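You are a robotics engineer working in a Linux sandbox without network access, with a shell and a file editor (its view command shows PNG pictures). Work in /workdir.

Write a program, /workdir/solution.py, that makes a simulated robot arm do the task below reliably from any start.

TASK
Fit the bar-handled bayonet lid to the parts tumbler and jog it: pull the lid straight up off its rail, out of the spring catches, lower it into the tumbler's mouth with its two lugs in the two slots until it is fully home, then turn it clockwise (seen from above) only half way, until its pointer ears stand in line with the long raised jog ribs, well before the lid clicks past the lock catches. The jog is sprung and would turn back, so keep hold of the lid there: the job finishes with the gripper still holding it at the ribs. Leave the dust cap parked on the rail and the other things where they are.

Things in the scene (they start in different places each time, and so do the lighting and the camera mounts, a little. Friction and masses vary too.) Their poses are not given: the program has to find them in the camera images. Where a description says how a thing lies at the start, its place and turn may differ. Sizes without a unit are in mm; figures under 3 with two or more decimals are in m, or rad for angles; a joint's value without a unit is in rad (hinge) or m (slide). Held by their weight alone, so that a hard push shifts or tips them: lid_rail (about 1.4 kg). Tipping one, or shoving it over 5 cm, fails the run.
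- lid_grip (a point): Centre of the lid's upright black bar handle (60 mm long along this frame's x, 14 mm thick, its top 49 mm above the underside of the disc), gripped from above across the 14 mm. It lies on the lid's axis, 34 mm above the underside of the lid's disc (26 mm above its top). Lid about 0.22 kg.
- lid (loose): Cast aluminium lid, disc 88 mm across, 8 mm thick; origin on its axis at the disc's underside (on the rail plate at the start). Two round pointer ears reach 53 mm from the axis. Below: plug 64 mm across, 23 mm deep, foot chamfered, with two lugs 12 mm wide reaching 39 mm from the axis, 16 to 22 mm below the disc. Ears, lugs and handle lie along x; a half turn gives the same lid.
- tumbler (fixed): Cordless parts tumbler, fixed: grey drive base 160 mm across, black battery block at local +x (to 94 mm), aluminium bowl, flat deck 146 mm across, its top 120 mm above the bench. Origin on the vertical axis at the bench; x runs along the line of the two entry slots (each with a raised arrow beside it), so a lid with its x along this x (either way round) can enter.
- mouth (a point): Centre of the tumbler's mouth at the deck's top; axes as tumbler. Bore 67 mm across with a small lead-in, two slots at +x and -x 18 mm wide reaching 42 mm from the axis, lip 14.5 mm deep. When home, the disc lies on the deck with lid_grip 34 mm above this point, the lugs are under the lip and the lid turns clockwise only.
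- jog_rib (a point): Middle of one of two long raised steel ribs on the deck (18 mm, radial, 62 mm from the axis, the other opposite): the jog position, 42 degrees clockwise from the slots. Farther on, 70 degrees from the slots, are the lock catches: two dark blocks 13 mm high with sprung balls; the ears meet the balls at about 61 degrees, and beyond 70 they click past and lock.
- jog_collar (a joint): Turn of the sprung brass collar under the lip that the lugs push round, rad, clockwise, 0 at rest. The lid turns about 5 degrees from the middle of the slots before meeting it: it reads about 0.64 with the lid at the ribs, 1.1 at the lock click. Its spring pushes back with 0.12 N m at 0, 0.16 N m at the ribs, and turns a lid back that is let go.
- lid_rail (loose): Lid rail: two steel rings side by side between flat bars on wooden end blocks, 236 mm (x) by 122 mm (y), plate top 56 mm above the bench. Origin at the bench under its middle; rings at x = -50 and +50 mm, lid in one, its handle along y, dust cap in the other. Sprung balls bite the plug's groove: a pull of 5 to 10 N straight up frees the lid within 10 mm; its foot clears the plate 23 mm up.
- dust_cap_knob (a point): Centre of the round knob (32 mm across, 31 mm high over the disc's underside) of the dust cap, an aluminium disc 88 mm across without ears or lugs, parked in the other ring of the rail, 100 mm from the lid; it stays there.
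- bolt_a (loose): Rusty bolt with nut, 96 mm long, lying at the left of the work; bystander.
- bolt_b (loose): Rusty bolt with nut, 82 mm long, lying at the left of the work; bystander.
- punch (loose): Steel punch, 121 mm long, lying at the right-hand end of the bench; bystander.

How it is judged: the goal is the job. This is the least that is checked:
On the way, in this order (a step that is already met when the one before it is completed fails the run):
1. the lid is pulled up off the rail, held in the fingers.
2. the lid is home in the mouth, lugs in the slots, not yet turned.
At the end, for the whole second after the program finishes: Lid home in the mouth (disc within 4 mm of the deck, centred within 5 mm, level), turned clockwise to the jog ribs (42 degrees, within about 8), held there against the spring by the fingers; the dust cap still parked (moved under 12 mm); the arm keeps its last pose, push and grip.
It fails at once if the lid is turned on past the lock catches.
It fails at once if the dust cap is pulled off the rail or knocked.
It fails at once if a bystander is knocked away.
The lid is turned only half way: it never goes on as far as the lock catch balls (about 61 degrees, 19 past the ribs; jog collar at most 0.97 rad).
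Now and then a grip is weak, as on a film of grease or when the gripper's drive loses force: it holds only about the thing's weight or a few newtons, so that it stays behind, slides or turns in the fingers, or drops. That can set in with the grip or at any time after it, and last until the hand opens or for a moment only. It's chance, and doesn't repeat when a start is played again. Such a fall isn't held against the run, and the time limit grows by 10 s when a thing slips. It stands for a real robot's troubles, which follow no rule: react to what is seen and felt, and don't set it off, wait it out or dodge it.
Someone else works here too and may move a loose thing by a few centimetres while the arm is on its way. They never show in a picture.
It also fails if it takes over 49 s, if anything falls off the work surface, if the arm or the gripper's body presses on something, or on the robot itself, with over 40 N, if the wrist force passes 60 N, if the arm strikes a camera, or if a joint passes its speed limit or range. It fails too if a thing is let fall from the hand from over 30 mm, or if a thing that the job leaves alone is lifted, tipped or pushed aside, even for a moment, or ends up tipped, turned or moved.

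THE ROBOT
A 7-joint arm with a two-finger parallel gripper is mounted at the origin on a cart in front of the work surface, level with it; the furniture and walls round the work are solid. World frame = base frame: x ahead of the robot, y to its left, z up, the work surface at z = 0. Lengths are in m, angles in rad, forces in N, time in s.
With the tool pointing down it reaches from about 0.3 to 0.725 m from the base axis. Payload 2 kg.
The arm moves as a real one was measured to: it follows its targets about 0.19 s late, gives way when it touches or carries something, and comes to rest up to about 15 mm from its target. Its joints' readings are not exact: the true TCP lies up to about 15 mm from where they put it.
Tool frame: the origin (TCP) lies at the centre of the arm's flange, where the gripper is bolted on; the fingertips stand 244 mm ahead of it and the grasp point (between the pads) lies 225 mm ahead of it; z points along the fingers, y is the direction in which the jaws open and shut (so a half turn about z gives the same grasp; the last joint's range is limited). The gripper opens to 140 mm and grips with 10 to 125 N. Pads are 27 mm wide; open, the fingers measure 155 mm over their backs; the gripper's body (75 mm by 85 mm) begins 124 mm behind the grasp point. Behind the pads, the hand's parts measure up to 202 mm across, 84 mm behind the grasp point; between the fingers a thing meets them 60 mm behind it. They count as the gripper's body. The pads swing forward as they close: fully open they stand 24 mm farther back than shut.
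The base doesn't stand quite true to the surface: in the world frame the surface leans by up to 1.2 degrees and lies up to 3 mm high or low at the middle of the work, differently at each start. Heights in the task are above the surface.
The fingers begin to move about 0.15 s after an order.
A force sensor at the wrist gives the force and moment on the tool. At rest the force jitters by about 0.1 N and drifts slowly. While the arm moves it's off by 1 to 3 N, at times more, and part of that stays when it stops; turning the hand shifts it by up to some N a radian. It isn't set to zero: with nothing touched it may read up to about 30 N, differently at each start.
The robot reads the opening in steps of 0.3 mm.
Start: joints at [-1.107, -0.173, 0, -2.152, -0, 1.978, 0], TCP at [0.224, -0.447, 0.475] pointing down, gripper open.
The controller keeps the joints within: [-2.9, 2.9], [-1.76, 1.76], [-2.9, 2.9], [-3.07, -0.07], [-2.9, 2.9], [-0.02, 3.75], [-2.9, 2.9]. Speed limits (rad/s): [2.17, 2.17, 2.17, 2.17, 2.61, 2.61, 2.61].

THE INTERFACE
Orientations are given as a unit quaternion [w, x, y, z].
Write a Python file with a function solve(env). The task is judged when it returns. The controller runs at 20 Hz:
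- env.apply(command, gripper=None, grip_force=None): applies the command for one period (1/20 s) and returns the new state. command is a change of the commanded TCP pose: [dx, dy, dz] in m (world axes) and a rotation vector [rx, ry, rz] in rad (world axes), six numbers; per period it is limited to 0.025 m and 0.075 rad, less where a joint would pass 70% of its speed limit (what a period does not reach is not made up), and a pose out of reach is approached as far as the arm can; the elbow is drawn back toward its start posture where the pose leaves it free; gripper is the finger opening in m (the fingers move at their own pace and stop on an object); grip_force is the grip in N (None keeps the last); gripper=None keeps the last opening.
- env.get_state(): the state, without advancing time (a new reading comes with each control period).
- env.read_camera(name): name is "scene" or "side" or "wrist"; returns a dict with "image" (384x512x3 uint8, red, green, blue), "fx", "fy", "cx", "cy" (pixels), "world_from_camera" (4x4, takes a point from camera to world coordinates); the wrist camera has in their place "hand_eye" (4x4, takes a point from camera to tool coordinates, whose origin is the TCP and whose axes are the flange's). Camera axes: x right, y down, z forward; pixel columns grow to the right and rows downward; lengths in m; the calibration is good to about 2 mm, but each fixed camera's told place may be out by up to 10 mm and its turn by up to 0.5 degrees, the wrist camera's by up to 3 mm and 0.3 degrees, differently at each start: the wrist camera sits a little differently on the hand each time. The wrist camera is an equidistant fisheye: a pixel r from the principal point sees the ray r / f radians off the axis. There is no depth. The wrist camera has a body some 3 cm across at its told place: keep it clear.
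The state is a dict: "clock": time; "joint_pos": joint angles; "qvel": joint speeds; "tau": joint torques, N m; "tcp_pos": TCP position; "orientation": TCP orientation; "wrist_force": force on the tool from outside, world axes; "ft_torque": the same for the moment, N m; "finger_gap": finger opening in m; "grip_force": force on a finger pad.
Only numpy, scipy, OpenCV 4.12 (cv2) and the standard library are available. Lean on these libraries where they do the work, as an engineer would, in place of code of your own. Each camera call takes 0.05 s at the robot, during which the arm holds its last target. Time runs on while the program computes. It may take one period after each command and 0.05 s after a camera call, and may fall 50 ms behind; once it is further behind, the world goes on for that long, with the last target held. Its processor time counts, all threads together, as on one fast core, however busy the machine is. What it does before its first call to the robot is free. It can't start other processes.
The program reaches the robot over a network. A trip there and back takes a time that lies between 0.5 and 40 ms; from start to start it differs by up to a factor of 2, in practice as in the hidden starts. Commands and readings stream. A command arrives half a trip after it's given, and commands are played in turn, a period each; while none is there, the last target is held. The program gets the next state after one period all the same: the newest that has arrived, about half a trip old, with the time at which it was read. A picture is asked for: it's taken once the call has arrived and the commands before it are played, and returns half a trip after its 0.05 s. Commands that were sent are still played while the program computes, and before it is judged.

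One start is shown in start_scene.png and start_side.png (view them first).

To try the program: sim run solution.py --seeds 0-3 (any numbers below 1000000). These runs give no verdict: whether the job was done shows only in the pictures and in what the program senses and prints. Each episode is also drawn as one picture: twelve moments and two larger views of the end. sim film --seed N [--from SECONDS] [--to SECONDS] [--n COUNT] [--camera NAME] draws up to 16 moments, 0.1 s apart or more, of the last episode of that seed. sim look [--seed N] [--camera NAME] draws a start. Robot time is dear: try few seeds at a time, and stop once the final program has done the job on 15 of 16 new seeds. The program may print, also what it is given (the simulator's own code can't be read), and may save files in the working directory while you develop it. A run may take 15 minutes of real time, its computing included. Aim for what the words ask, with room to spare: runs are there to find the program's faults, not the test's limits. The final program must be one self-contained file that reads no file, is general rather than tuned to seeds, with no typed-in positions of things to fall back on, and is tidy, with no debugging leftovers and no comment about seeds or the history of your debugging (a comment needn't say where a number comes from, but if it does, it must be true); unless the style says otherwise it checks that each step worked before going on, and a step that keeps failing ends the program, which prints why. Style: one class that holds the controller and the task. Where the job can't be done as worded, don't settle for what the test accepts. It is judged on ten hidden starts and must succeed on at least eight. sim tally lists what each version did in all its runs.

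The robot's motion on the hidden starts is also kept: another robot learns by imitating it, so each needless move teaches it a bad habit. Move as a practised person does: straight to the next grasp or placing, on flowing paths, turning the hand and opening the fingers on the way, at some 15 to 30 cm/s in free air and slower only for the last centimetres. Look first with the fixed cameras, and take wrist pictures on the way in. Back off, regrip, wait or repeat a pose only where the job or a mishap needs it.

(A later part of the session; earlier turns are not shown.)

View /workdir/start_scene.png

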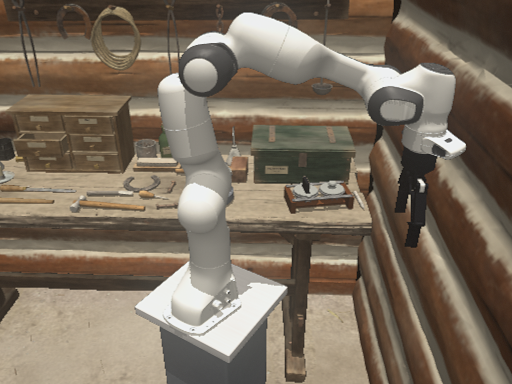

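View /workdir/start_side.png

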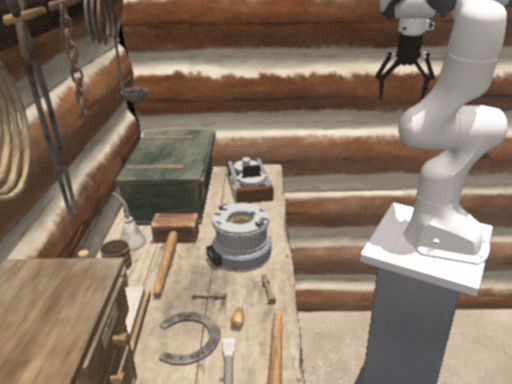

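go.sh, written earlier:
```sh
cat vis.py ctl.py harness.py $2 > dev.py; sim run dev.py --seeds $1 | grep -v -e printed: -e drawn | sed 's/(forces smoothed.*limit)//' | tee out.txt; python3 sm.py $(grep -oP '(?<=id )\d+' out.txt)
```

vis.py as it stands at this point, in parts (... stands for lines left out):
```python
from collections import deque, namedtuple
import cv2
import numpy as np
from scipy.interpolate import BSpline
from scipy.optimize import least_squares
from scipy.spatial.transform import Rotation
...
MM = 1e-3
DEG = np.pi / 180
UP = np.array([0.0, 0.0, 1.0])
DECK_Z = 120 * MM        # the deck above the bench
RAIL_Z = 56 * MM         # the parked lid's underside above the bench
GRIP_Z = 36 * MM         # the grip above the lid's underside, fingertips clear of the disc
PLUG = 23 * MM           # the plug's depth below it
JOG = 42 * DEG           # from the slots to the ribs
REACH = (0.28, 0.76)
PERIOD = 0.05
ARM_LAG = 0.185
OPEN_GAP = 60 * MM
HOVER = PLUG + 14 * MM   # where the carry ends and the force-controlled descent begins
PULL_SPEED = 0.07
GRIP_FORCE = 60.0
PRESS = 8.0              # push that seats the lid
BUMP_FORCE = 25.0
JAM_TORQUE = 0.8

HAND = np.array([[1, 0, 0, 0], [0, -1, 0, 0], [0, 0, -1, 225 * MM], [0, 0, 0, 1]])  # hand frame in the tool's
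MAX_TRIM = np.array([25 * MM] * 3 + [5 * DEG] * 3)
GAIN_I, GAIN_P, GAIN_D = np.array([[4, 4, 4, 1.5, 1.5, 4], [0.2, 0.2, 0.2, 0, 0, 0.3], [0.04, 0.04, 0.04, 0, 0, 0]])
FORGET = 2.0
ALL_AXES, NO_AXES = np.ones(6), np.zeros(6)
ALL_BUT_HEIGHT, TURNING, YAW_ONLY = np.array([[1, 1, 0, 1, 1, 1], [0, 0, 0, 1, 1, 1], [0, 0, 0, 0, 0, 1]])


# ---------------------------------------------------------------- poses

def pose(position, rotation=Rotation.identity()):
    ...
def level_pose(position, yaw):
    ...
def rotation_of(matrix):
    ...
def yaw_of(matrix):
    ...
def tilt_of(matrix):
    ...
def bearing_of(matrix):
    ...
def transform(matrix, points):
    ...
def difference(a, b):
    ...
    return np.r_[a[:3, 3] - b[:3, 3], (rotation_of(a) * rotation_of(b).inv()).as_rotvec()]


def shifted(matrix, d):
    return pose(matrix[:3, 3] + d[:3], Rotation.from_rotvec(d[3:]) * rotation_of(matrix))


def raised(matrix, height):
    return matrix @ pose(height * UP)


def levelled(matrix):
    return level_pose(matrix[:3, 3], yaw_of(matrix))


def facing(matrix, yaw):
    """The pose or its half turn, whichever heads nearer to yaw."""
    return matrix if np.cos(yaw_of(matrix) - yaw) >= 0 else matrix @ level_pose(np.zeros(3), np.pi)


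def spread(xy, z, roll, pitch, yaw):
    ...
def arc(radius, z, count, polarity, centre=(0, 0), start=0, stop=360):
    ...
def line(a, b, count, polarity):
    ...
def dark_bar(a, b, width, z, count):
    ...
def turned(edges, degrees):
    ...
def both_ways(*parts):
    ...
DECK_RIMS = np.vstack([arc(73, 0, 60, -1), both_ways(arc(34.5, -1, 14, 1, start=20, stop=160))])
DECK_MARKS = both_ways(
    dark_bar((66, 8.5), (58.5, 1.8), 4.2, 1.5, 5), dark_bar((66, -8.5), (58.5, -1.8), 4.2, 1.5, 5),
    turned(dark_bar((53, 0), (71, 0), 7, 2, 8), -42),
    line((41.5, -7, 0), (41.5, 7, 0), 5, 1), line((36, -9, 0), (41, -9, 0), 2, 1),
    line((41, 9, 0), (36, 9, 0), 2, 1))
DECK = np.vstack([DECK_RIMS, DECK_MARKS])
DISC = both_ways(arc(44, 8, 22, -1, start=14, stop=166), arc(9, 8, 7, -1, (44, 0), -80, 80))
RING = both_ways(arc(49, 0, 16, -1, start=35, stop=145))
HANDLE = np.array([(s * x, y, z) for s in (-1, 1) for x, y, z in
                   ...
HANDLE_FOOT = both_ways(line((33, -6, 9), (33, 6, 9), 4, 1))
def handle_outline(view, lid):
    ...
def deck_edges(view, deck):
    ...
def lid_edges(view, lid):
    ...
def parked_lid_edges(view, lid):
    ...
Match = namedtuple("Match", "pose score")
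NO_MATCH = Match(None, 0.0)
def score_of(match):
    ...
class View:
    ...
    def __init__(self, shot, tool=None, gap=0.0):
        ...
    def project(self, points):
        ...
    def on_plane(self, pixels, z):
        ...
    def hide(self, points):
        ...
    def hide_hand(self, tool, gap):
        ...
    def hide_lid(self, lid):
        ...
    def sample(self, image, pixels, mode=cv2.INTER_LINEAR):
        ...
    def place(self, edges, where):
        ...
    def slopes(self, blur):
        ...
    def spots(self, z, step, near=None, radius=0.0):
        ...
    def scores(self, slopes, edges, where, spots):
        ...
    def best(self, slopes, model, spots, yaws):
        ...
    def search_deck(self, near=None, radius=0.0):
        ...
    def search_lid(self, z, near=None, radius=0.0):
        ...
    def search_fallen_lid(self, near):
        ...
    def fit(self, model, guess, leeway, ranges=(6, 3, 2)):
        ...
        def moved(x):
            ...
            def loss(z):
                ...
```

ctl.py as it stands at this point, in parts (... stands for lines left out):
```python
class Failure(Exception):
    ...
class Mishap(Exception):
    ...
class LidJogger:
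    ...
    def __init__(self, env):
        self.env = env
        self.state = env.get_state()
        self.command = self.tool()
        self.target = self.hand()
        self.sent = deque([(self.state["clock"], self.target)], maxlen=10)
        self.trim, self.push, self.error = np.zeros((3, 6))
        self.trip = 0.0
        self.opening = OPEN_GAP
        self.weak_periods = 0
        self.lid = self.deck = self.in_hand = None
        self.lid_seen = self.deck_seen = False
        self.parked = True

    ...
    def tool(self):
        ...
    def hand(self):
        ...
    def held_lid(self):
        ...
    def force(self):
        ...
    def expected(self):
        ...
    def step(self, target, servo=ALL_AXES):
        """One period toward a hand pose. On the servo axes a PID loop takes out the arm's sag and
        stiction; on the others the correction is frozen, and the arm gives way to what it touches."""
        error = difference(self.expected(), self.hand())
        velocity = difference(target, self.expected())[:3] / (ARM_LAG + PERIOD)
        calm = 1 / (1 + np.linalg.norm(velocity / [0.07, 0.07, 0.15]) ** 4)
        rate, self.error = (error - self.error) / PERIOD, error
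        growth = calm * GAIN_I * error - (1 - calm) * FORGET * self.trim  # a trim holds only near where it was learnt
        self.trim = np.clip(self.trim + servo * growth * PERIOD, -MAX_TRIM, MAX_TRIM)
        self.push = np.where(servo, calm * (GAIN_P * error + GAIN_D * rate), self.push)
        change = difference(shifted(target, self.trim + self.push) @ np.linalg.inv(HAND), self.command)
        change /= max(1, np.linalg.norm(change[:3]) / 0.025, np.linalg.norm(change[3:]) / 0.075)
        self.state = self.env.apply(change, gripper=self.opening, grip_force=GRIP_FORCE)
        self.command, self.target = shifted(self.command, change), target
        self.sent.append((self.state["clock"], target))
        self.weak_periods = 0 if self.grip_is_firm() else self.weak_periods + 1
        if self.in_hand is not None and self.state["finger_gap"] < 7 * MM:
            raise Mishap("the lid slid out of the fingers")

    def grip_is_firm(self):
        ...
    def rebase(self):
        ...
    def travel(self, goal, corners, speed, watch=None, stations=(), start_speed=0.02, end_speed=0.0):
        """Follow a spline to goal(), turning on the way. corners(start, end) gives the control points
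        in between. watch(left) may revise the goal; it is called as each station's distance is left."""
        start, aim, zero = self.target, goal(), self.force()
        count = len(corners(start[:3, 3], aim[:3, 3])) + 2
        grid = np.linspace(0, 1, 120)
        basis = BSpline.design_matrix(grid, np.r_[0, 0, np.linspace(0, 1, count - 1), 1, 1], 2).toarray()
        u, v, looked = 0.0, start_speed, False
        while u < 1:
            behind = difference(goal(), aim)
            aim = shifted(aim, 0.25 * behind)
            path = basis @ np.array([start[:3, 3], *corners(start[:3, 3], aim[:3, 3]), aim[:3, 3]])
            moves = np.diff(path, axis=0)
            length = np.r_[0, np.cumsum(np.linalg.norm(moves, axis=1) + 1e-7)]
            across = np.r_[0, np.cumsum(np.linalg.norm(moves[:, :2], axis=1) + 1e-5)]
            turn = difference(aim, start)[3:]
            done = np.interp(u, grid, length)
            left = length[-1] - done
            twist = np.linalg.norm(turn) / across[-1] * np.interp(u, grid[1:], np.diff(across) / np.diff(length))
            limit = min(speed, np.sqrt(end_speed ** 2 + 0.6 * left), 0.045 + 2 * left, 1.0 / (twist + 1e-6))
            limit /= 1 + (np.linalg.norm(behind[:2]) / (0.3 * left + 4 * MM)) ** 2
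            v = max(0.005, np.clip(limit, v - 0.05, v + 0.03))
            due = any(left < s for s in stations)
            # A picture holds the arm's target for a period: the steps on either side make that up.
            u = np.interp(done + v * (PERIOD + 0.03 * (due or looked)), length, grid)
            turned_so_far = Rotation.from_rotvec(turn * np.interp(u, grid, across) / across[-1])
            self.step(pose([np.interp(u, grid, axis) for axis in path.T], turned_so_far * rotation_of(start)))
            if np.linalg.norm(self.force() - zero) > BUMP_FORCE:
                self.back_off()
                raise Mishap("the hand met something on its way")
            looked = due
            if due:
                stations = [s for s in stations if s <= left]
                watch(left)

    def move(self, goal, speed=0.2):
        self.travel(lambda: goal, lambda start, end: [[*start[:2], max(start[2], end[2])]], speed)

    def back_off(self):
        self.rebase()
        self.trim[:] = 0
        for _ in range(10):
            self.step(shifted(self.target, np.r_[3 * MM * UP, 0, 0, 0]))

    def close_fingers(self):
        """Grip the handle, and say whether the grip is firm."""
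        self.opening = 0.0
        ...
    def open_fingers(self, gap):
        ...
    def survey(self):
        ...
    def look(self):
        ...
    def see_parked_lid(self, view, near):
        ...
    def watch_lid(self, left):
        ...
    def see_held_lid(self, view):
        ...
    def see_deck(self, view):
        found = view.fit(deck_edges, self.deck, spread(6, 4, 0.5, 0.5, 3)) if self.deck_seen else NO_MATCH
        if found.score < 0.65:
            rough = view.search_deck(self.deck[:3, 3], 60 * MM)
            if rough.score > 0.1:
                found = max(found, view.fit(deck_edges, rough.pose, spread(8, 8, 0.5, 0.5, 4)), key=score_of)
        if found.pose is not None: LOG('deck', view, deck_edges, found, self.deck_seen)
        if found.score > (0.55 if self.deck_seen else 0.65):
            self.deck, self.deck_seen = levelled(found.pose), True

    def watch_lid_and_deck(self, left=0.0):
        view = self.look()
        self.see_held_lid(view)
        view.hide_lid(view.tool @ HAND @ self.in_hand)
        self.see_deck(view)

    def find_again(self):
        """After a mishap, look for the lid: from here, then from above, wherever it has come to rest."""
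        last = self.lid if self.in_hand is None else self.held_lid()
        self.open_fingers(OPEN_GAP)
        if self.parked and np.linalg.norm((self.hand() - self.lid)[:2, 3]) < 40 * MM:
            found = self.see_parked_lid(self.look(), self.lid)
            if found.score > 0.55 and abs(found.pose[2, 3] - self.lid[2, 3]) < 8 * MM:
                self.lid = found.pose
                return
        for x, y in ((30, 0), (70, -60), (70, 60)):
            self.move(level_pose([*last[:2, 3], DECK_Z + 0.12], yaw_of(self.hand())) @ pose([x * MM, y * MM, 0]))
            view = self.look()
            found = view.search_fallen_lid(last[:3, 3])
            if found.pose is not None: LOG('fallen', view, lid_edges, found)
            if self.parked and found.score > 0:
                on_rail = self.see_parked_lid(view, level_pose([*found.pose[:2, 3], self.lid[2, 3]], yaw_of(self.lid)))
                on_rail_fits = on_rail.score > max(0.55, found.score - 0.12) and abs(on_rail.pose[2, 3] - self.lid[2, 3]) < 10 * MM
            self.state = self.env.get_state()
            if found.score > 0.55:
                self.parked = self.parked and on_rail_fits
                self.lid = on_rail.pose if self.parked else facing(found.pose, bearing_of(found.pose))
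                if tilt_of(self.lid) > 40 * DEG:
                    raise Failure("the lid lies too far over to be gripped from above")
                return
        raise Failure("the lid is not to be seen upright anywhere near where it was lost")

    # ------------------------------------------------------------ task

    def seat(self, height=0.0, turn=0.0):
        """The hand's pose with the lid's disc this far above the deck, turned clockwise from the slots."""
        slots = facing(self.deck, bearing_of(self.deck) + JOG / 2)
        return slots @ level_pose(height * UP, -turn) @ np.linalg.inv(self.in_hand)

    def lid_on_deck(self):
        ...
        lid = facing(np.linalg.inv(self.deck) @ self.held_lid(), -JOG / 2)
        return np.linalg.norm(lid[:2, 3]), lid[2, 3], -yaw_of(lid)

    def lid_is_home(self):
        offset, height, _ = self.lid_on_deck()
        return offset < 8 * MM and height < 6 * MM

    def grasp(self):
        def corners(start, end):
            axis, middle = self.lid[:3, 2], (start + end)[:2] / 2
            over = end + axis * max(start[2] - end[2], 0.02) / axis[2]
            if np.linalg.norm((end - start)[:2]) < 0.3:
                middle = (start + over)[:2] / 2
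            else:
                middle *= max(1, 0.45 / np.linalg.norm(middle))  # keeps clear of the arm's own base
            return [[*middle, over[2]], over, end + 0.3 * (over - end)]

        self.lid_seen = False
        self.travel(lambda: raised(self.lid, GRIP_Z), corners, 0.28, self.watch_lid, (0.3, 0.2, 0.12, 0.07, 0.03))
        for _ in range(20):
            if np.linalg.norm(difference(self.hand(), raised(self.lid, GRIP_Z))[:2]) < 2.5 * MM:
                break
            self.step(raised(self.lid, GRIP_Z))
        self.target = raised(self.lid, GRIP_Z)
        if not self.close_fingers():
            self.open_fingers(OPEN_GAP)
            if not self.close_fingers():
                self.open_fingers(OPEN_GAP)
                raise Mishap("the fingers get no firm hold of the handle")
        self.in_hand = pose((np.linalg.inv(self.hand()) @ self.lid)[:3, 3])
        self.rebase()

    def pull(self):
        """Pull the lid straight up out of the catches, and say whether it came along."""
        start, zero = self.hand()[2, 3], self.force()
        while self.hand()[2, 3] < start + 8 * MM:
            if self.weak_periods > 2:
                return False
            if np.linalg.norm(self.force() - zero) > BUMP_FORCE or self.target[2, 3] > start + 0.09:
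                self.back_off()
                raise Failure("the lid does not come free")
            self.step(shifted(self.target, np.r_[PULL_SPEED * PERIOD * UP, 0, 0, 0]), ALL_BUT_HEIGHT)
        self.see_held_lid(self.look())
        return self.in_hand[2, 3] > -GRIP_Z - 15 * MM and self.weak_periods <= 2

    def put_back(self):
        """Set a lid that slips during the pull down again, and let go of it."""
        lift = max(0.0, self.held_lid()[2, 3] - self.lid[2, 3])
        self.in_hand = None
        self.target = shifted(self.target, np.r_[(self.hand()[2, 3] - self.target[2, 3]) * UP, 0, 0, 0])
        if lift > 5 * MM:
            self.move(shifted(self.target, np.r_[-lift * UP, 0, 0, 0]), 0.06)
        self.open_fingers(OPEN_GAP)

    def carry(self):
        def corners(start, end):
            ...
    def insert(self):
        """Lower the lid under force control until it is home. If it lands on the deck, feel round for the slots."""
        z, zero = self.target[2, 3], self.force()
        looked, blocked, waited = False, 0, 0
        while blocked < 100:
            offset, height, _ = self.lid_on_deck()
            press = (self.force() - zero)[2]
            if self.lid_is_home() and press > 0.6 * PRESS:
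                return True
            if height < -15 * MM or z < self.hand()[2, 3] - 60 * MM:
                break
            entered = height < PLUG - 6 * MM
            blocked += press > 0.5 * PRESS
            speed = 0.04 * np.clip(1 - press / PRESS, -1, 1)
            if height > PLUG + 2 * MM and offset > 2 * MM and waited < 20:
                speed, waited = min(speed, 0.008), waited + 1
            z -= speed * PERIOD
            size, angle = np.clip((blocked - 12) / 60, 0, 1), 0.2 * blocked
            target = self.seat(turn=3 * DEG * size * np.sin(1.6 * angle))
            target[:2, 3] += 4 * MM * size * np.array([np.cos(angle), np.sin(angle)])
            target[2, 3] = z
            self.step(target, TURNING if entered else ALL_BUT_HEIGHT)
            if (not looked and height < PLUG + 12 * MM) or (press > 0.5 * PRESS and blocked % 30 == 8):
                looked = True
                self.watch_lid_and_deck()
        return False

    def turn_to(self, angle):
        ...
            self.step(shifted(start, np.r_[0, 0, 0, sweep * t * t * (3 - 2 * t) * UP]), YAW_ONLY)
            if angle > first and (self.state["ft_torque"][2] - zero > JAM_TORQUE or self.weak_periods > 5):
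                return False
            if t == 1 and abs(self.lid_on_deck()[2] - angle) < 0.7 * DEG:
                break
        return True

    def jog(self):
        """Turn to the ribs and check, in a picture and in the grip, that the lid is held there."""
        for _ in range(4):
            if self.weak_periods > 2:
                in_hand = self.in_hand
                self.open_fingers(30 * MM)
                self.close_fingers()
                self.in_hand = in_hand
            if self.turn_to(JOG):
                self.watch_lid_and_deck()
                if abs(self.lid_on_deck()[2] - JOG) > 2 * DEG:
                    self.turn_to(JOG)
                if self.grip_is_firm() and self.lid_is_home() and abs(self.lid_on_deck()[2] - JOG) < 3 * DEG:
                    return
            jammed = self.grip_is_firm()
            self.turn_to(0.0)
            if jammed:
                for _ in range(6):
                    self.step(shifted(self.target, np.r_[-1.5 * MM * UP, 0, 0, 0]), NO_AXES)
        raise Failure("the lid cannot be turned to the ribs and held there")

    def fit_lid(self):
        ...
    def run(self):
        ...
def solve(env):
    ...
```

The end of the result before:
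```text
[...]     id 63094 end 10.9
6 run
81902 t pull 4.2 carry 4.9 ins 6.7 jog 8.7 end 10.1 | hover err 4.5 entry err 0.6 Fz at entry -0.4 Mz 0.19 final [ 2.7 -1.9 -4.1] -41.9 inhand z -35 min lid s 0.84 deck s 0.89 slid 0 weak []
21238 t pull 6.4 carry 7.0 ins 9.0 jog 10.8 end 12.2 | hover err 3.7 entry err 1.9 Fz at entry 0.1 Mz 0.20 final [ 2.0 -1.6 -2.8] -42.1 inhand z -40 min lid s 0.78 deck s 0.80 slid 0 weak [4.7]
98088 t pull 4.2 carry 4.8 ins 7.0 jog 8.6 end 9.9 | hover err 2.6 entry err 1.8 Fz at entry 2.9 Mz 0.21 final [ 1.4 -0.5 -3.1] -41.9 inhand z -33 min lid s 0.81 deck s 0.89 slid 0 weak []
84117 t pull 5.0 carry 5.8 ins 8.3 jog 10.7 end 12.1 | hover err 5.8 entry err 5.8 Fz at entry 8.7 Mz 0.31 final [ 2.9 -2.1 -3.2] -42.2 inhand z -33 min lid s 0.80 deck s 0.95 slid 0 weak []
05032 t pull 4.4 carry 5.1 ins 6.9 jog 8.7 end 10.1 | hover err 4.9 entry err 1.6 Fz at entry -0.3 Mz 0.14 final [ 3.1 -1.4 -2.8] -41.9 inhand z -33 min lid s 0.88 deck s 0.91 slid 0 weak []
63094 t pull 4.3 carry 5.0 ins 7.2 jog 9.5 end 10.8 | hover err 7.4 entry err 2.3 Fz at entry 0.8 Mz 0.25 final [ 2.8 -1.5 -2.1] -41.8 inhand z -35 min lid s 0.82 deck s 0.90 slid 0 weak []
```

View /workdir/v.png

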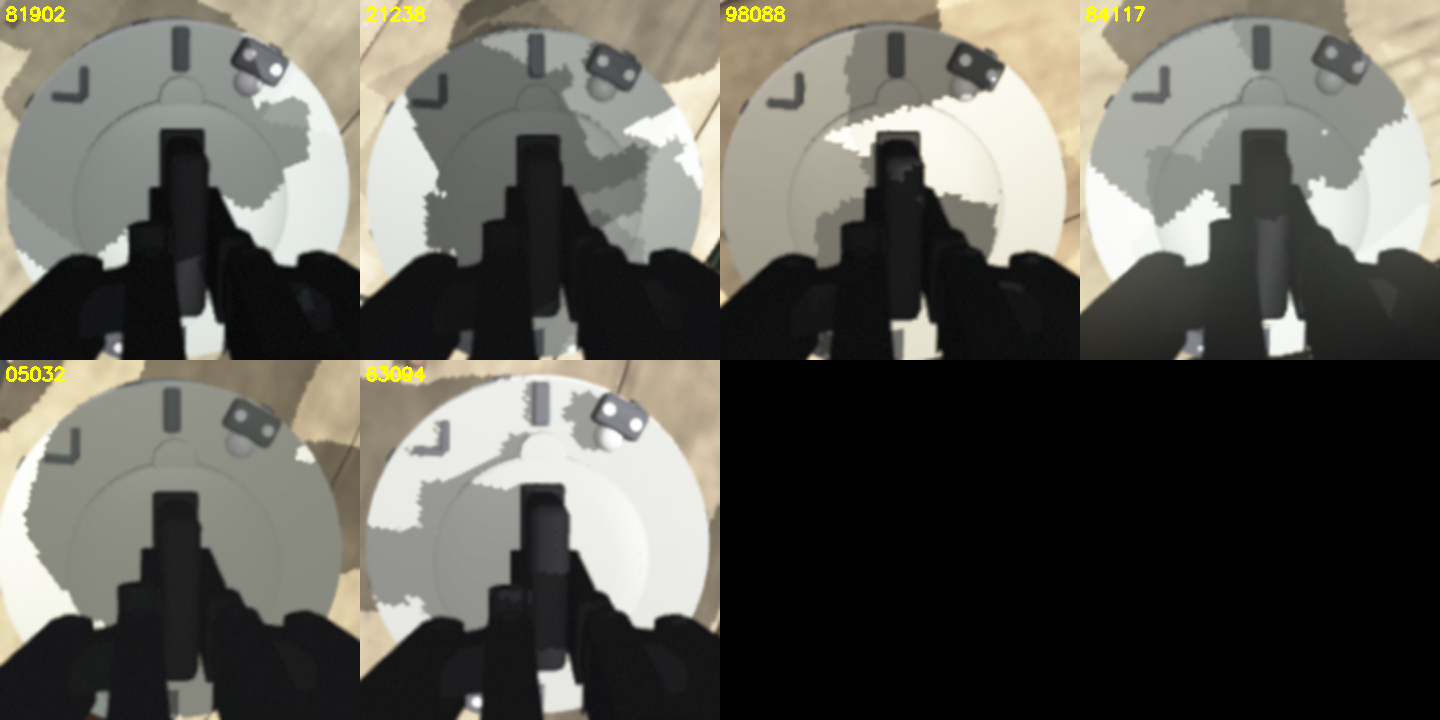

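```bash
cd /workdir; python3 an.py 84117 7.6 10.8 2 | cut -c1-175 | tail -42; python3 an.py 21238 4.3 7.1 2 | cut -c1-175 | head -48
cat > probe.py <<'E'
def _jog(self):
    base=self.target.copy(); z=self.force(); self.watch_lid_and_deck()
    for _ in range(4): self.step(shifted(self.target,np.r_[0,0,.001,0,0,0]),NO_AXES)
    base=self.target.copy()
    for d in ((1,0),(-1,0),(0,1),(0,-1)):
        w=base[:3,:3]@np.array([*d,0.])
        for i in range(22): self.step(shifted(base,np.r_[w*min(i,12)*.0022,0,0,0]),NO_AXES)
        rel=np.linalg.inv(facing(self.deck,yaw_of(base)))@self.held_lid()
        print(d,(rel[:3,3]*1e3).round(1),(base[:3,:3].T@(self.force()-z)).round(1),(rel[:2,2]/DEG).round(1))
        for i in range(6): self.step(base,NO_AXES)
LidJogger.jog=_jog
E
cat vis.py ctl.py harness.py probe.py > dev.py; sim run dev.py --seeds 12-13
```

```text
7.42 held [547.3 124.0 183.3] yaw 48.1 tilt [-0.8  0.2] s 0.83 | [ -0.8   0.9 -32.3] yaw 0.1 tilt [ 0.0 -0.1]
7.42 deck [640.7 -16.2 128.4] yaw 50.4 tilt [-0.0  0.5] s 0.95 | True
7.62    [581.1  67.7 219.5] y48.6 e[-31.8  38.9  -1.0  -0.6  -1.1  -1.2] tr[-0.1  0.1  0.5  0.0 -0.0 -0.0] F[0.0 0.0 0.0] M[0.0 0.0 0.0] g12.0 60
7.69 held [583.5  62.3 186.5] yaw 48.8 tilt [-1.0  0.7] s 0.72 | [ -0.9   0.8 -32.9] yaw 0.1 tilt [ 0.0 -0.1]
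7.69 deck [640.3 -17.6 127.3] yaw 50.3 tilt [-0.0  0.3] s 0.96 | True
7.79    [601.9  33.7 218.0] y49.0 e[-21.7  22.5   0.6  -0.9  -1.1  -0.9] tr[-0.1  0.1  0.4  0.0 -0.0  0.0] F[ 2.9 -2.5 -0.8] M[-22.9 -17.3  -1.0] g12.0 60
7.89    [611.3  18.9 215.7] y49.1 e[-18.7  17.9   1.2  -1.0  -1.0  -0.9] tr[ 0.1  0.1  0.4  0.0 -0.0  0.0] F[ 1.3 -0.5 -2.3] M[-6.4 -4.6 -0.6] g12.0 60
7.99    [619.5   6.8 212.9] y49.3 e[-16.9  15.9   3.1  -1.0  -0.9  -0.8] tr[0.2 0.2 0.5 0.0 0.0 0.0] F[ 1.6 -0.7 -0.3] M[-5.1 -5.5 -1.1] g12.0 60
8.07 held [620.7   3.5 179.3] yaw 49.5 tilt [-0.9  1.0] s 0.78 | [ -0.9   0.7 -32.8] yaw 0.2 tilt [ 0.1 -0.1]
8.07 deck [639.4 -18.4 127.2] yaw 50.1 tilt [-0.0  0.0] s 0.97 | True
8.17    [630.9  -9.0 206.9] y49.6 e[-8.9  6.5  3.0 -1.0 -0.8 -0.5] tr[0.5 0.8 1.1 0.1 0.0 0.1] F[ 1.6 -1.7 -0.1] M[-12.4  -9.5  -2.1] g12.0 60
8.27    [634.8 -14.5 203.3] y49.6 e[-5.9  3.2  4.5 -1.0 -0.7 -0.4] tr[1.4 1.7 2.4 0.2 0.1 0.2] F[ 2.7 -1.6 -0.4] M[-4.4 -6.7 -0.8] g12.0 60
8.32 --- insert 
8.37    [637.6 -18.1 199.7] y49.8 e[-2.9  0.1  3.0 -1.0 -0.5 -0.2] tr[2.4 2.9 3.2 0.3 0.2 0.4] F[ 1.3 -1.3 -0.6] M[-3.0 -4.3 -0.4] g12.0 60
8.47    [639.6 -19.9 196.4] y49.9 e[-0.9 -1.7  0.6 -0.9 -0.3 -0.1] tr[3.1 4.0 3.2 0.5 0.3 0.5] F[ 1.5 -1.2 -0.7] M[-5.0 -6.3 -0.7] g12.0 60
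8.57    [641.0 -19.8 194.3] y50.0 e[ 0.5 -1.6 -0.7 -0.9 -0.3  0.0] tr[3.4 4.9 3.2 0.6 0.4 0.6] F[ 1.2 -1.0 -0.7] M[-2.5 -6.4 -1.0] g12.0 60
8.69 held [641.1 -19.4 160.6] yaw 50.2 tilt [-0.2  0.8] s 0.67 | [ -0.6   0.7 -33.0] yaw 0.2 tilt [ 0.1 -0.1]
8.69 deck [639.4 -19.0 125.0] yaw 49.4 tilt [0.0 0.0] s 0.95 | True
8.74    [642.5 -17.5 193.1] y50.1 e[ 2.2  1.4 -1.2 -0.7 -0.2  0.8] tr[3.0 5.2 3.2 0.7 0.4 0.6] F[ 1.3 -0.0 -0.2] M[ 2.3 -6.6 -1.6] g12.0 60
8.84    [642.5 -17.0 192.9] y50.1 e[ 2.3  2.0 -0.6 -0.6 -0.2  0.8] tr[2.2 4.8 3.2 0.8 0.4 0.5] F[ 1.7 -0.2 -0.4] M[ 6.2 -5.1 -1.0] g12.0 60
8.94    [642.5 -17.7 192.8] y49.9 e[ 2.2  1.2  0.2 -0.5 -0.2  0.7] tr[1.3 4.3 3.2 0.9 0.5 0.4] F[ 1.6 -0.5 -0.6] M[-0.2 -5.0 -0.4] g12.0 60
9.04    [642.4 -18.8 192.7] y49.8 e[ 2.2  0.2  0.8 -0.4 -0.2  0.5] tr[0.4 3.9 3.2 1.0 0.5 0.1] F[ 1.4 -1.3 -1.0] M[-2.9 -5.3 -1.1] g12.0 60
9.14    [642.3 -19.5 192.4] y49.7 e[ 2.1 -0.6  1.3 -0.3 -0.2  0.4] tr[-0.4  3.9  3.2  1.0  0.5 -0.1] F[ 1.1 -0.8  0.0] M[-4.4 -5.3 -0.6] g12.0 60
9.24    [642.2 -19.7 191.9] y49.6 e[ 2.0 -0.8  1.6 -0.2 -0.1  0.3] tr[-1.2  4.2  3.2  1.1  0.5 -0.2] F[ 1.5 -0.9  0.1] M[-4.0 -4.7 -1.0] g12.0 60
9.34    [642.1 -19.6 191.4] y49.6 e[ 1.9 -0.6  2.0 -0.1 -0.1  0.3] tr[-2.0  4.5  3.2  1.1  0.6 -0.3] F[ 1.4 -0.6 -0.3] M[-3.5 -5.1 -1.3] g12.0 60
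9.44    [642.0 -19.3 190.9] y49.6 e[ 1.8 -0.4  3.9 -0.1 -0.1  0.3] tr[-2.8  4.7  3.2  1.1  0.6 -0.5] F[ 1.2 -1.1 -0.6] M[-3.3 -5.3 -0.1] g12.0 60
9.54    [641.8 -19.1 190.4] y49.6 e[ 1.6 -0.1  7.3 -0.0 -0.0  0.3] tr[-3.5  4.8  3.2  1.1  0.6 -0.6] F[ 1.7 -0.9 -0.1] M[-2.6 -8.4 -0.5] g12.0 60
9.64    [640.7 -18.9 188.7] y49.6 e[0.5 0.0 9.7 0.0 0.2 0.3] tr[-4.0  4.9  3.2  1.1  0.6 -0.7] F[ 1.1 -0.6  0.3] M[ -3.6 -11.0  -0.3] g12.0 60
9.74    [638.5 -18.8 185.7] y49.6 e[-1.7  0.2 10.6  0.1  0.5  0.3] tr[-4.0  4.8  3.2  1.1  0.5 -0.9] F[ 1.7 -0.5  0.6] M[-4.1 -9.2 -1.0] g12.0 60
9.84    [636.2 -18.7 181.9] y49.5 e[-4.0  0.3 10.6  0.1  0.9  0.2] tr[-3.1  4.7  3.2  1.1  0.4 -1.0] F[ 1.6 -1.4  0.2] M[-4.6 -9.4 -1.3] g12.0 60
9.94    [634.6 -18.5 178.1] y49.4 e[-5.7  0.5 10.8  0.2  1.3  0.1] tr[-1.3  4.6  3.2  1.1  0.3 -1.1] F[ 1.1 -1.0 -0.4] M[-3.5 -7.4 -0.5] g12.0 60
10.04    [635.2 -18.2 175.1] y49.3 e[-5.0  0.8 11.8  0.2  1.3  0.0] tr[ 1.0  4.4  3.2  1.1  0.1 -1.1] F[ 0.5 -1.2  8.1] M[-55.5  56.1  -1.8] g12.0 61
10.14    [636.7 -18.2 175.3] y49.2 e[-3.6  0.8 12.9  0.2  1.1 -0.1] tr[ 2.8  4.1  3.2  1.0 -0.1 -1.1] F[ 0.6 -0.5  4.1] M[-4.6 19.3 -1.2] g12.0 60
10.24    [638.5 -18.1 174.7] y49.2 e[-1.7  0.8 14.4  0.3  0.8 -0.1] tr[ 4.1  3.8  3.2  1.0 -0.2 -1.1] F[ 2.1 -0.5  0.7] M[  5.9 -17.8  -2.2] g12.0 60
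10.34    [639.8 -18.2 170.5] y49.2 e[-0.5  0.7 14.0  0.3  0.7 -0.1] tr[ 4.1  3.8  3.2  0.9 -0.4 -1.0] F[ 1.7 -0.9 -0.3] M[ -2.3 -10.4  -1.0] g12.0 60
10.44    [640.6 -18.3 164.8] y49.2 e[ 0.4  0.6 12.2  0.3  0.6 -0.1] tr[ 4.1  3.8  3.2  0.9 -0.5 -1.0] F[ 1.5 -0.8 -0.3] M[ -7.4 -11.4  -1.7] g12.0 60
10.54    [640.9 -18.3 159.1] y49.2 e[ 0.7  0.6 10.6  0.3  0.6 -0.1] tr[ 4.1  3.8  3.2  0.9 -0.5 -1.0] F[ 1.4 -0.7 -0.2] M[ -7.1 -11.0   0.1] g12.0 60
10.64    [641.1 -18.1 154.4] y49.2 e[ 0.8  0.8  9.9  0.3  0.6 -0.1] tr[ 4.1  3.8  3.2  0.8 -0.6 -0.9] F[ 1.6 -1.0 -1.0] M[-0.9 -5.4 -1.3] g12.0 60
10.74 --- jog 
10.74    [642.4 -17.5 154.1] y49.2 e[ 2.1  1.4 13.1  0.3  0.3 -0.1] tr[ 4.1  3.8  3.2  0.8 -0.7 -0.9] F[ 0.3 -0.6  5.8] M[-22.6  52.1  -2.0] g12.0 60
12.18 held [642.7 -16.1 120.7] yaw 7.5 tilt [ 0.1 -0.2] s 0.57 | [ -0.3   0.6 -33.0] yaw 0.2 tilt [ 0.1 -0.1]
12.18 deck [638.9 -16.9 123.8] yaw 50.0 tilt [0.1 0.1] s 0.95 | True
== 21238
0.31 --- survey (array([510.5, 173.2,  56.0]), np.float32(0.6285448), array([612.2, -54.7, 120.0]), np.float32(0.43591884))
0.31 --- grasp 
2.88 lid [517.7 168.5  57.3] yaw 43.6 tilt [-0.2  0.0] s 0.86 | 0.4150758385658264
3.15 lid [518.4 166.7  56.8] yaw 42.5 tilt [-0.4  0.2] s 0.86 | 0.5339270234107971
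3.38 lid [518.1 167.9  54.9] yaw 42.3 tilt [-0.5  0.2] s 0.86 | 0.5356020927429199
3.67 lid [516.4 168.9  56.8] yaw 42.8 tilt [-0.5  0.2] s 0.83 | 0.46213725209236145
4.37    [516.6 169.1  92.4] y42.8 e[ 0.2  0.3 -0.4  0.2  0.5 -0.1] tr[ 1.9 -0.9 -2.4 -0.6 -0.8 -0.5] F[0.0 0.0 0.0] M[0.0 0.0 0.0] g19.0 3
4.42 --- pull 
4.47    [516.3 170.5  92.9] y42.8 e[-0.4  0.6 -3.7 -0.0  0.0  0.1] tr[ 1.5 -1.9 -2.2 -0.7 -1.2 -0.4] F[ 0.7 -0.0 -5.2] M[-54.9 -55.8   0.5] g12.0 59
4.57    [516.3 170.5  92.7] y42.9 e[ -0.5   0.6 -10.8  -0.1  -0.0   0.1] tr[ 1.6 -2.1 -2.2 -0.7 -1.2 -0.4] F[ 0.2 -0.3 -3.1] M[-53.3 -41.7  -2.1] g12.0 59
4.67    [516.6 170.1  93.1] y42.9 e[ -0.2   0.2 -17.4  -0.2  -0.1   0.1] tr[ 1.8 -2.3 -2.2 -0.6 -1.1 -0.5] F[ 0.1 -0.2 -6.7] M[-42.6 -44.1  -0.9] g13.3 27
4.77    [517.3 169.4  94.1] y42.8 e[  0.5  -0.5 -23.5  -0.3  -0.2   0.1] tr[ 1.8 -2.3 -2.2 -0.6 -1.1 -0.5] F[-1.1  1.2 -6.5] M[-4.2 -4.3 -9.0] g13.6 16
4.87    [518.1 170.4  96.9] y42.9 e[ 1.4  0.5  2.8 -0.3 -0.5  0.2] tr[ 1.8 -2.3 -2.2 -0.6 -1.1 -0.5] F[-1.4  1.1 -6.7] M[ -0.2  -1.2 -10.9] g13.6 15
4.97    [518.0 171.2  97.7] y43.0 e[ 1.2  1.3  3.6 -0.4 -0.6  0.2] tr[ 1.8 -2.3 -2.2 -0.6 -1.1 -0.5] F[ 1.1 -0.3 -4.3] M[-55.4 -78.7  -1.4] g17.4 0
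5.07    [517.4 169.1  96.1] y42.8 e[ 0.6 -0.8  2.0 -0.5 -0.5  0.1] tr[ 1.8 -2.3 -2.2 -0.6 -1.1 -0.5] F[ 0.6 -0.8 -5.0] M[-64.8 -77.3   0.3] g42.0 0
5.17 --- grasp 
5.17    [517.5 166.7  95.1] y42.6 e[ 0.7 -3.2  1.0 -0.6 -0.4 -0.2] tr[ 1.8 -2.3 -2.2 -0.6 -1.1 -0.5] F[ 1.3 -1.5 -5.3] M[-66.7 -78.9  -1.1] g59.7 0
5.29 lid [515.9 168.2  60.2] yaw 43.5 tilt [-0.5  0.3] s 0.78 | 0.4515022933483124
5.34    [517.7 165.3  94.6] y42.5 e[  1.1  -4.2 -10.1  -0.7  -0.3  -0.3] tr[ 1.4 -0.7 -2.5 -0.5 -1.0 -0.4] F[ 1.2 -1.7 -5.1] M[-67.6 -80.6  -0.3] g60.0 0
5.47 lid [516.0 168.1  60.9] yaw 43.5 tilt [-0.4  0.3] s 0.78 | 0.44542163610458374
5.52    [518.1 167.6  96.2] y42.8 e[  2.0  -0.9 -13.0  -0.7  -0.3  -0.4] tr[ 1.1  0.7 -1.5 -0.4 -1.0 -0.3] F[ 0.8 -0.1 -4.7] M[-63.0 -74.4  -0.8] g60.0 0
5.62    [520.5 168.6 100.9] y42.8 e[ 4.4  0.3 -2.2 -0.6 -0.8 -0.5] tr[ 0.3  1.4  1.5 -0.3 -0.9 -0.3] F[ 1.0 -0.8 -5.3] M[-61.4 -76.6  -1.1] g60.0 0
5.72    [522.3 168.4 104.8] y42.8 e[ 6.2  0.3  6.8 -0.6 -1.2 -0.6] tr[-1.6  1.5  5.4 -0.2 -0.7 -0.2] F[ 1.5 -1.4 -4.7] M[-63.6 -80.1  -2.1] g60.0 0
5.82    [522.7 168.3 105.8] y42.8 e[ 6.6  0.2  9.2 -0.6 -1.3 -0.6] tr[-4.1  1.5  6.5 -0.1 -0.5 -0.1] F[ 1.3 -1.0 -3.6] M[-62.0 -84.9  -1.6] g60.0 0
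5.92    [520.0 167.7 103.6] y42.9 e[ 3.9 -0.3  6.6 -0.7 -1.0 -0.6] tr[-6.5  1.6  5.3  0.0 -0.3  0.1] F[ 0.9 -0.9 -4.9] M[-63.0 -75.9  -1.3] g60.0 0
6.02    [516.4 167.2 100.7] y43.1 e[ 0.4 -0.8  3.8 -0.8 -0.6 -0.4] tr[-7.7  1.8  3.2  0.1 -0.2  0.3] F[ 1.1 -1.3 -4.7] M[-64.5 -72.7  -1.3] g60.0 0
6.12    [514.3 167.1  99.1] y43.3 e[-1.7 -0.9  2.1 -0.8 -0.4 -0.2] tr[-7.6  2.2  1.8  0.3 -0.1  0.4] F[ 0.9 -1.5 -5.2] M[-64.3 -74.2  -1.5] g60.0 0
6.22    [513.9 167.2  98.8] y43.5 e[-2.1 -0.8  1.8 -0.7 -0.3 -0.0] tr[-6.8  2.5  1.0  0.4 -0.1  0.4] F[ 1.1 -0.6 -4.9] M[-62.5 -79.1   0.1] g43.9 0
6.32    [513.8 167.2  98.7] y43.6 e[-2.2 -0.8  1.7 -0.6 -0.2  0.1] tr[-6.0  2.9  0.3  0.5 -0.0  0.4] F[ 1.2 -0.8 -4.6] M[-62.9 -77.9  -0.9] g19.0 0
6.37 --- pull 
6.42    [513.5 168.1  99.0] y43.5 e[-0.3  0.3 -3.7  0.0  0.0  0.0] tr[-3.3  3.2 -2.2  0.9  0.2  0.5] F[ 0.5 -0.6 -3.2] M[-63.4 -74.7   1.2] g11.7 60
6.52    [513.5 168.1  98.9] y43.6 e[ -0.3   0.3 -10.8   0.0   0.0   0.1] tr[-3.2  3.1 -2.2  0.9  0.2  0.4] F[ 0.8 -0.8 -3.0] M[-69.1 -74.0  -2.3] g11.7 60
6.62    [513.6 168.0  99.1] y43.6 e[ -0.2   0.2 -17.6   0.1   0.0   0.1] tr[-3.0  3.0 -2.2  0.9  0.2  0.4] F[ 1.1 -1.0 -5.4] M[-63.8 -73.8  -1.6] g11.7 60
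6.72    [513.9 167.8  99.6] y43.5 e[  0.0   0.0 -24.1   0.1   0.0   0.1] tr[-2.9  2.9 -2.2  0.8  0.2  0.4] F[ 0.7 -1.1 -7.5] M[-64.3 -60.8  -1.3] g11.7 60
6.82    [513.6 167.7 101.4] y43.5 e[ -0.3  -0.2 -29.2   0.2   0.0   0.0] tr[-2.9  2.8 -2.2  0.8  0.2  0.3] F[ 1.3 -1.3 -9.5] M[-64.6 -76.3  -0.4] g11.7 59
6.92    [513.5 167.3 105.0] y43.5 e[ -0.3  -0.5 -32.7   0.1   0.0   0.0] tr[-2.8  2.9 -2.2  0.8  0.2  0.3] F[ 1.0 -1.3 -9.6] M[-67.1 -73.7   0.7] g11.7 59
7.05 held [516.1 167.5  72.2] yaw 43.5 tilt [-0.1  0.3] s 0.80 | [  2.1  -1.1 -38.0] yaw 0.0 tilt [ 0.0 -0.0]
7.05 --- carry 
7.10    [514.5 167.4 118.7] y43.4 e[  0.7  -0.4 -27.5   0.0  -0.0  -0.0] tr[-2.6  3.1  1.2  0.8  0.2  0.3] F[ 0.8 -0.5 -6.6] M[-65.4 -77.9  -1.3] g11.7 60
7.58 held [519.3 164.7 143.4] yaw 43.1 tilt [-0.3  0.7] s 0.93 | [  2.1  -1.2 -39.4] yaw 0.1 tilt [-0.0 -0.0]
7.58 deck [637.5 -52.6 131.5] yaw 12.0 tilt [-0.7 -0.3] s 0.86 | False
8.01 held [551.4  92.9 189.1] yaw 34.8 tilt [-1.2  0.6] s 0.82 | [  2.2  -1.0 -40.4] yaw 0.1 tilt [-0.0 -0.1]
8.01 deck [637.6 -54.5 130.0] yaw 12.2 tilt [-0.3 -0.2] s 0.84 | True
8.34 held [588.5  19.9 189.4] yaw 25.0 tilt [-1.1  0.8] s 0.80 | [  2.2  -1.1 -40.5] yaw 0.2 tilt [-0.0 -0.1]
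8.34 deck [636.7 -58.1 129.9] yaw 12.0 tilt [-0.3 -0.0] s 0.83 | True
8.72 held [621.6 -39.3 184.2] yaw 16.8 tilt [-0.8  0.9] s 0.78 | [  2.0  -1.1 -40.3] yaw 0.3 tilt [-0.0 -0.1]
8.72 deck [635.7 -58.3 128.1] yaw 12.7 tilt [-0.0 -0.0] s 0.80 | True
seed 12: ran (16.44 s, 0.16 s of it while the program computed)
  peaks (forces smoothed over 0.04 s; joint_speed as a share of its limit): {'wrist_N': 11.71, 'joint_speed': 0.25}
  printed:
    (1, 0) [ 3.9  0.7 -2.6] [-8.4  0.3  3.2] [ 1.  -0.4]
    (-1, 0) [-0.6  0.2 -1.9] [ 4.9  0.6 -0.2] [-1.6 -0.1]
    (0, 1) [ 2.3  4.4 -2.2] [-1.1 -6.8  0.7] [-1.4  0.4]
    (0, -1) [ 2.2 -1.5 -1.6] [-0.8  7.8  1.6] [-1.4 -1.4]
    The lid is home and held 1 degrees from the slots.
    id 47012 end 15.1
seed 13: ran (16.66 s, 0.17 s of it while the program computed)
  peaks (forces smoothed over 0.04 s; joint_speed as a share of its limit): {'wrist_N': 11.39, 'joint_speed': 0.27}
  printed:
    (1, 0) [ 3.9 -0.3 -2.8] [-6.9  0.4  1.1] [ 0.8 -0.4]
    (-1, 0) [-0.4 -0.6 -1.1] [ 6.4  0.1 -2. ] [-1.8  0. ]
    (0, 1) [ 2.6  3.8 -1.5] [-1.1 -7.9  0.4] [-1.6  0.4]
    (0, -1) [ 2.3 -2.4 -1.3] [ 0.4  6.9 -0.2] [-1.4 -1.3]
    The lid is home and held 1 degrees from the slots.
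    id 26155 end 15.3
seed 12 drawn, picture: /workdir/pics/film_28_12.png
seed 13 drawn, picture: /workdir/pics/film_28_13.png
2 run
```

```bash
cd /workdir; python3 - <<'E'
s=open('vis.py').read()
def rep(a,b):
    global s
    assert a in s,a
    s=s.replace(a,b)
rep("MAX_TRIM =","DECK_BIAS = np.array([1.7, 0.7, -2.3]) * MM  # the mouth from where the fit puts it, in the hand's axes\nMAX_TRIM =")
rep("FORGET = 2.0","DEAD_BAND = np.array([0.7 * MM] * 3 + [0.1 * DEG] * 3)\nFORGET = 2.0")
open('vis.py','w').write(s)
s=open('ctl.py').read()
rep('''        growth = calm * GAIN_I * error - (1''','''        excess = error - np.clip(error, -DEAD_BAND, DEAD_BAND)
        growth = calm * GAIN_I * excess - (1''')
rep("(0.3 * left + 4 * MM)","(0.3 * max(0, left - 35 * MM) + 4 * MM)")
rep("75 * MM)","90 * MM)")
rep('''            self.deck, self.deck_seen = levelled(found.pose), True
''','''            self.deck, self.deck_seen = levelled(found.pose), True
            self.deck[:3, 3] += (view.tool @ HAND)[:3, :3] @ DECK_BIAS
''')
a=s.index("    def find_again");b=s.index("    # ------------------------------------------------------------ task")
s=s[:a]+'''    def see_lost_lid(self, last):
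        """Look for the lid back on the rail, or else wherever it has come to rest."""
        view = self.look()
        fallen = view.search_fallen_lid(last[:3, 3])
        if fallen.pose is not None: LOG('fallen', view, lid_edges, fallen)
        on_rail = self.see_parked_lid(view, self.lid) if self.parked else NO_MATCH
        self.state = self.env.get_state()
        if on_rail.score > max(0.6, fallen.score - 0.1) and abs(on_rail.pose[2, 3] - self.lid[2, 3]) < 12 * MM:
            self.lid = on_rail.pose
        elif fallen.score > 0.6:
            self.lid, self.parked = facing(fallen.pose, bearing_of(fallen.pose)), False
        else:
            return False
        return True

    def find_again(self):
        """Open the empty hand and look for the lid: from here, then from a few places above."""
        last = self.lid if self.in_hand is None else self.held_lid()
        self.open_fingers(OPEN_GAP)
        above = level_pose([*last[:2, 3], DECK_Z + 0.13], yaw_of(self.hand()))
        places = [above @ pose([x * MM, y * MM, 0]) for x, y in ((40, 0), (50, -80), (50, 80))]
        while not self.see_lost_lid(last):
            if not places:
                raise Failure("the lid is not to be seen upright anywhere near where it was lost")
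            self.move(places.pop(0))
        if tilt_of(self.lid) > 40 * DEG:
            raise Failure("the lid lies too far over to be gripped from above")

'''+s[b:]
a=s.index("    def grasp(self");b=s.index("    def pull(self")
s=s[:a]+'''    def grip(self):
        """Close on the handle of the lid at self.lid; open and close again if the grip is weak."""
        for _ in range(3):
            if self.close_fingers():
                self.in_hand = pose((np.linalg.inv(self.hand()) @ self.lid)[:3, 3])
                self.rebase()
                return
            if self.state["finger_gap"] < 7 * MM:
                break
            self.open_fingers(REGRIP_GAP)
        raise Mishap("the fingers get no firm hold of the handle")

    def grasp(self):
        def corners(start, end):
            axis, distance = self.lid[:3, 2], np.linalg.norm((end - start)[:2])
            over = end + axis * max(start[2] - end[2], min(3 * distance, 0.06)) / axis[2]
            middle = (start + over)[:2] / 2
            if far:
                middle *= max(1, 0.45 / np.linalg.norm(middle))  # keeps clear of the arm's own base
            return [[*middle, over[2]], over, end + 0.3 * (over - end)]

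        far = np.linalg.norm((self.target - self.lid)[:2, 3]) > 0.3
        self.lid_seen = False
        self.travel(lambda: raised(self.lid, GRIP_Z), corners, 0.28, self.watch_lid, (0.3, 0.2, 0.12, 0.07, 0.03))
        goal = raised(self.lid, GRIP_Z)
        for _ in range(20):
            self.step(goal)
            if np.linalg.norm(difference(self.hand(), goal)[:2]) < 3 * MM:
                break
        self.grip()

'''+s[b:]
rep('''        self.in_hand = None
        self.target = shifted(self.target, np.r_[(self.hand()[2, 3] - self.target[2, 3]) * UP, 0, 0, 0])
''','''        self.in_hand = None
        self.ease()
''')
rep("self.move(shifted(self.target, np.r_[-lift * UP, 0, 0, 0]), 0.06)","self.move(lifted(self.target, -lift), 0.06)")
rep("shifted(self.target, np.r_[PULL_SPEED * PERIOD * UP, 0, 0, 0])","lifted(self.target, PULL_SPEED * PERIOD)")
rep("shifted(self.target, np.r_[3 * MM * UP, 0, 0, 0])","lifted(self.target, 3 * MM)")
rep('''    def back_off(self):
        self.rebase()
        self.trim[:] = 0
''','''    def ease(self):
        """Stop pushing down or pulling up."""
        self.rebase()
        self.trim[2] = 0

    def back_off(self):
        self.ease()
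        self.trim[:] = 0
''')
rep('''        looked, blocked, waited = False, 0, 0
        while blocked < 100:
''','''        looked, blocked = False, 0
        while blocked < 100:
''')
rep('''            if height > PLUG + 2 * MM and offset > 2 * MM and waited < 20:
                speed, waited = min(speed, 0.008), waited + 1
''','''            if height > PLUG + 2 * MM:
                speed = min(speed, np.interp(offset, [3 * MM, 6 * MM], [0.04, 0.012]))
''')
a=s.index("    def jog(self");b=s.index("def solve")
s=s[:a]+'''    def at_ribs(self):
        """Check, in a picture and in the grip, that the lid is held at the ribs."""
        self.watch_lid_and_deck()
        if abs(self.lid_on_deck()[2] - JOG) > 2 * DEG:
            self.turn_to(JOG)
        while 0 < self.weak_periods <= 5:
            self.step(self.target, NO_AXES)
        return self.grip_is_firm() and self.lid_is_home() and abs(self.lid_on_deck()[2] - JOG) < 3 * DEG

    def regrip_in_mouth(self):
        print("The grip is weak: taking a fresh one.")
        self.lid = self.seat() @ self.in_hand
        self.parked = False
        self.ease()
        self.open_fingers(REGRIP_GAP)
        self.grip()
        self.fit_lid()

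    def take_lid(self):
        for _ in range(4):
            LOG('grasp')
            self.grasp()
            LOG('pull')
            if (self.deck_seen and self.lid_is_home()) or self.pull():
                return
            print("The lid slips during the pull: gripping it again.")
            self.put_back()
        raise Failure("the lid keeps slipping during the pull")

    def fit_lid(self):
        for _ in range(3):
            if not self.lid_is_home():
                LOG('carry')
                self.carry()
            LOG('insert')
            if self.insert():
                return
            print("The lid has not gone in: lifting it to try again.")
            self.back_off()
        raise Failure("the lid does not go into the mouth")

    def jog(self):
        for _ in range(4):
            if self.weak_periods > 2:
                self.regrip_in_mouth()
            LOG('jog')
            if self.turn_to(JOG) and self.at_ribs():
                return
            jammed = self.grip_is_firm()
            self.turn_to(0.0)
            if jammed:
                print("The lid does not turn freely: pressing it further home.")
                for _ in range(6):
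                    self.step(lifted(self.target, -1.5 * MM), NO_AXES)
        raise Failure("the lid cannot be turned to the ribs and held there")

    def run(self):
        self.survey()
        for _ in range(4):
            try:
                if self.in_hand is None:
                    self.take_lid()
                self.fit_lid()
                self.jog()
                print("The lid is home and held %.0f degrees from the slots." % (self.lid_on_deck()[2] / DEG))
                return
            except Mishap as mishap:
                print("Trying again:", mishap)
                if self.in_hand is None or self.state["finger_gap"] < 7 * MM:
                    self.find_again()
        raise Failure("too many mishaps")


'''+s[b:]
open('ctl.py','w').write(s)
s=open('vis.py').read()
rep('''def raised(matrix, height):
    return matrix @ pose(height * UP)
''','''def raised(matrix, height):
    """The pose moved along its own z axis."""
    return matrix @ pose(height * UP)


def lifted(matrix, height):
    """The pose moved straight up."""
    return pose(height * UP) @ matrix
''')
rep("HOVER =","REGRIP_GAP = 30 * MM\nHOVER =")
open('vis.py','w').write(s)
E
mk(){ cat > fault.py <<E
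_F={'n':0,'d0':None}
def FAULT(me,g,f):
    if me.in_hand is None and _F['n']==0: return g,f
    d=np.linalg.norm((me.hand()-me.deck)[:2,3])
    if _F['d0'] is None: _F['d0']=d
    frac=$1
    if _F['n']==0 and 1-d/_F['d0']>frac: _F['n']=1; print('DROP at',round(me.state['clock'],2))
    if 0<_F['n']<4: _F['n']+=1; return .024,f
    return g,f
E
}
mk 0.15; bash go.sh 14 fault.py; mk 0.5;  bash go.sh 15-16 fault.py; mk 0.93; bash go.sh 17 fault.py
cat > fault2.py <<'E'
_F={'n':0}
def FAULT(me,g,f):
    if _F['n']==0 and me.in_hand is not None and me.deck_seen and me.lid_is_home() and me.lid_on_deck()[2]>.4: _F['n']=1
    if _F['n']==1:
        if g>0: _F['n']=2
        else: return g,10.
    return g,f
E
bash go.sh 18 fault2.py
```

```text
seed 14: ran (17.09 s, 0.38 s of it while the program computed)
  peaks : {'wrist_N': 25.0, 'joint_speed': 0.48}
    DROP at 6.05
    Trying again: the lid slid out of the fingers
    The lid is home and held 43 degrees from the slots.
    id 53094 end 15.8
1 run
53094 t pull 10.3 carry 11.3 ins 12.8 jog 14.4 end 15.7 | hover err 4.2 entry err 2.8 Fz at entry 0.3 Mz 0.30 final [ 3.9 -1.8 -4.0] -42.0 inhand z -36 min lid s 0.74 deck s 0.95 slid 0 weak [6.3]
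seed 15: ran (19.8 s, 0.4 s of it while the program computed)
  peaks : {'wrist_N': 17.89, 'joint_speed': 0.36}
    DROP at 6.22
    Trying again: the lid slid out of the fingers
    The lid does not turn freely: pressing it further home.
    The lid does not turn freely: pressing it further home.
    The lid is home and held 42 degrees from the slots.
    id 10573 end 18.5
seed 16: ran (12.67 s, 0.97 s of it while the program computed)
  peaks : {'wrist_N': 10.68, 'joint_speed': 0.24}
    DROP at 6.55
    Trying again: the lid slid out of the fingers
    Stopped: the lid is not to be seen upright anywhere near where it was lost
    id 71324 end 11.4
2 run
10573 t pull 9.7 carry 10.3 ins 11.9 jog 17.0 end 18.4 | hover err 4.0 entry err 1.0 Fz at entry -0.4 Mz 0.59 final [ 3.7 -2.5 -3.3] -41.6 inhand z -38 min lid s 0.88 deck s 0.90 slid 0 weak [6.5]
71324 NO JOG [6.8]
seed 17: ran (13.58 s, 0.99 s of it while the program computed)
  peaks : {'wrist_N': 4.81, 'joint_speed': 0.26}
    DROP at 7.3
    Trying again: the lid slid out of the fingers
    Stopped: the lid is not to be seen upright anywhere near where it was lost
    id 74158 end 12.3
1 run
74158 NO JOG [7.5]
seed 18: ran (17.24 s, 0.17 s of it while the program computed)
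  peaks : {'wrist_N': 7.24, 'joint_speed': 0.34}
    The lid slips during the pull: gripping it again.
    The lid is home and held 42 degrees from the slots.
    id 78660 end 15.9
1 run
78660 t pull 6.7 carry 7.3 ins 9.7 jog 14.5 end 15.9 | hover err 6.9 entry err 5.5 Fz at entry 8.2 Mz 0.16 final [-0.6  0.8 -1.0] -41.8 inhand z -37 min lid s 0.77 deck s 0.84 slid 0 weak [5.3]
```

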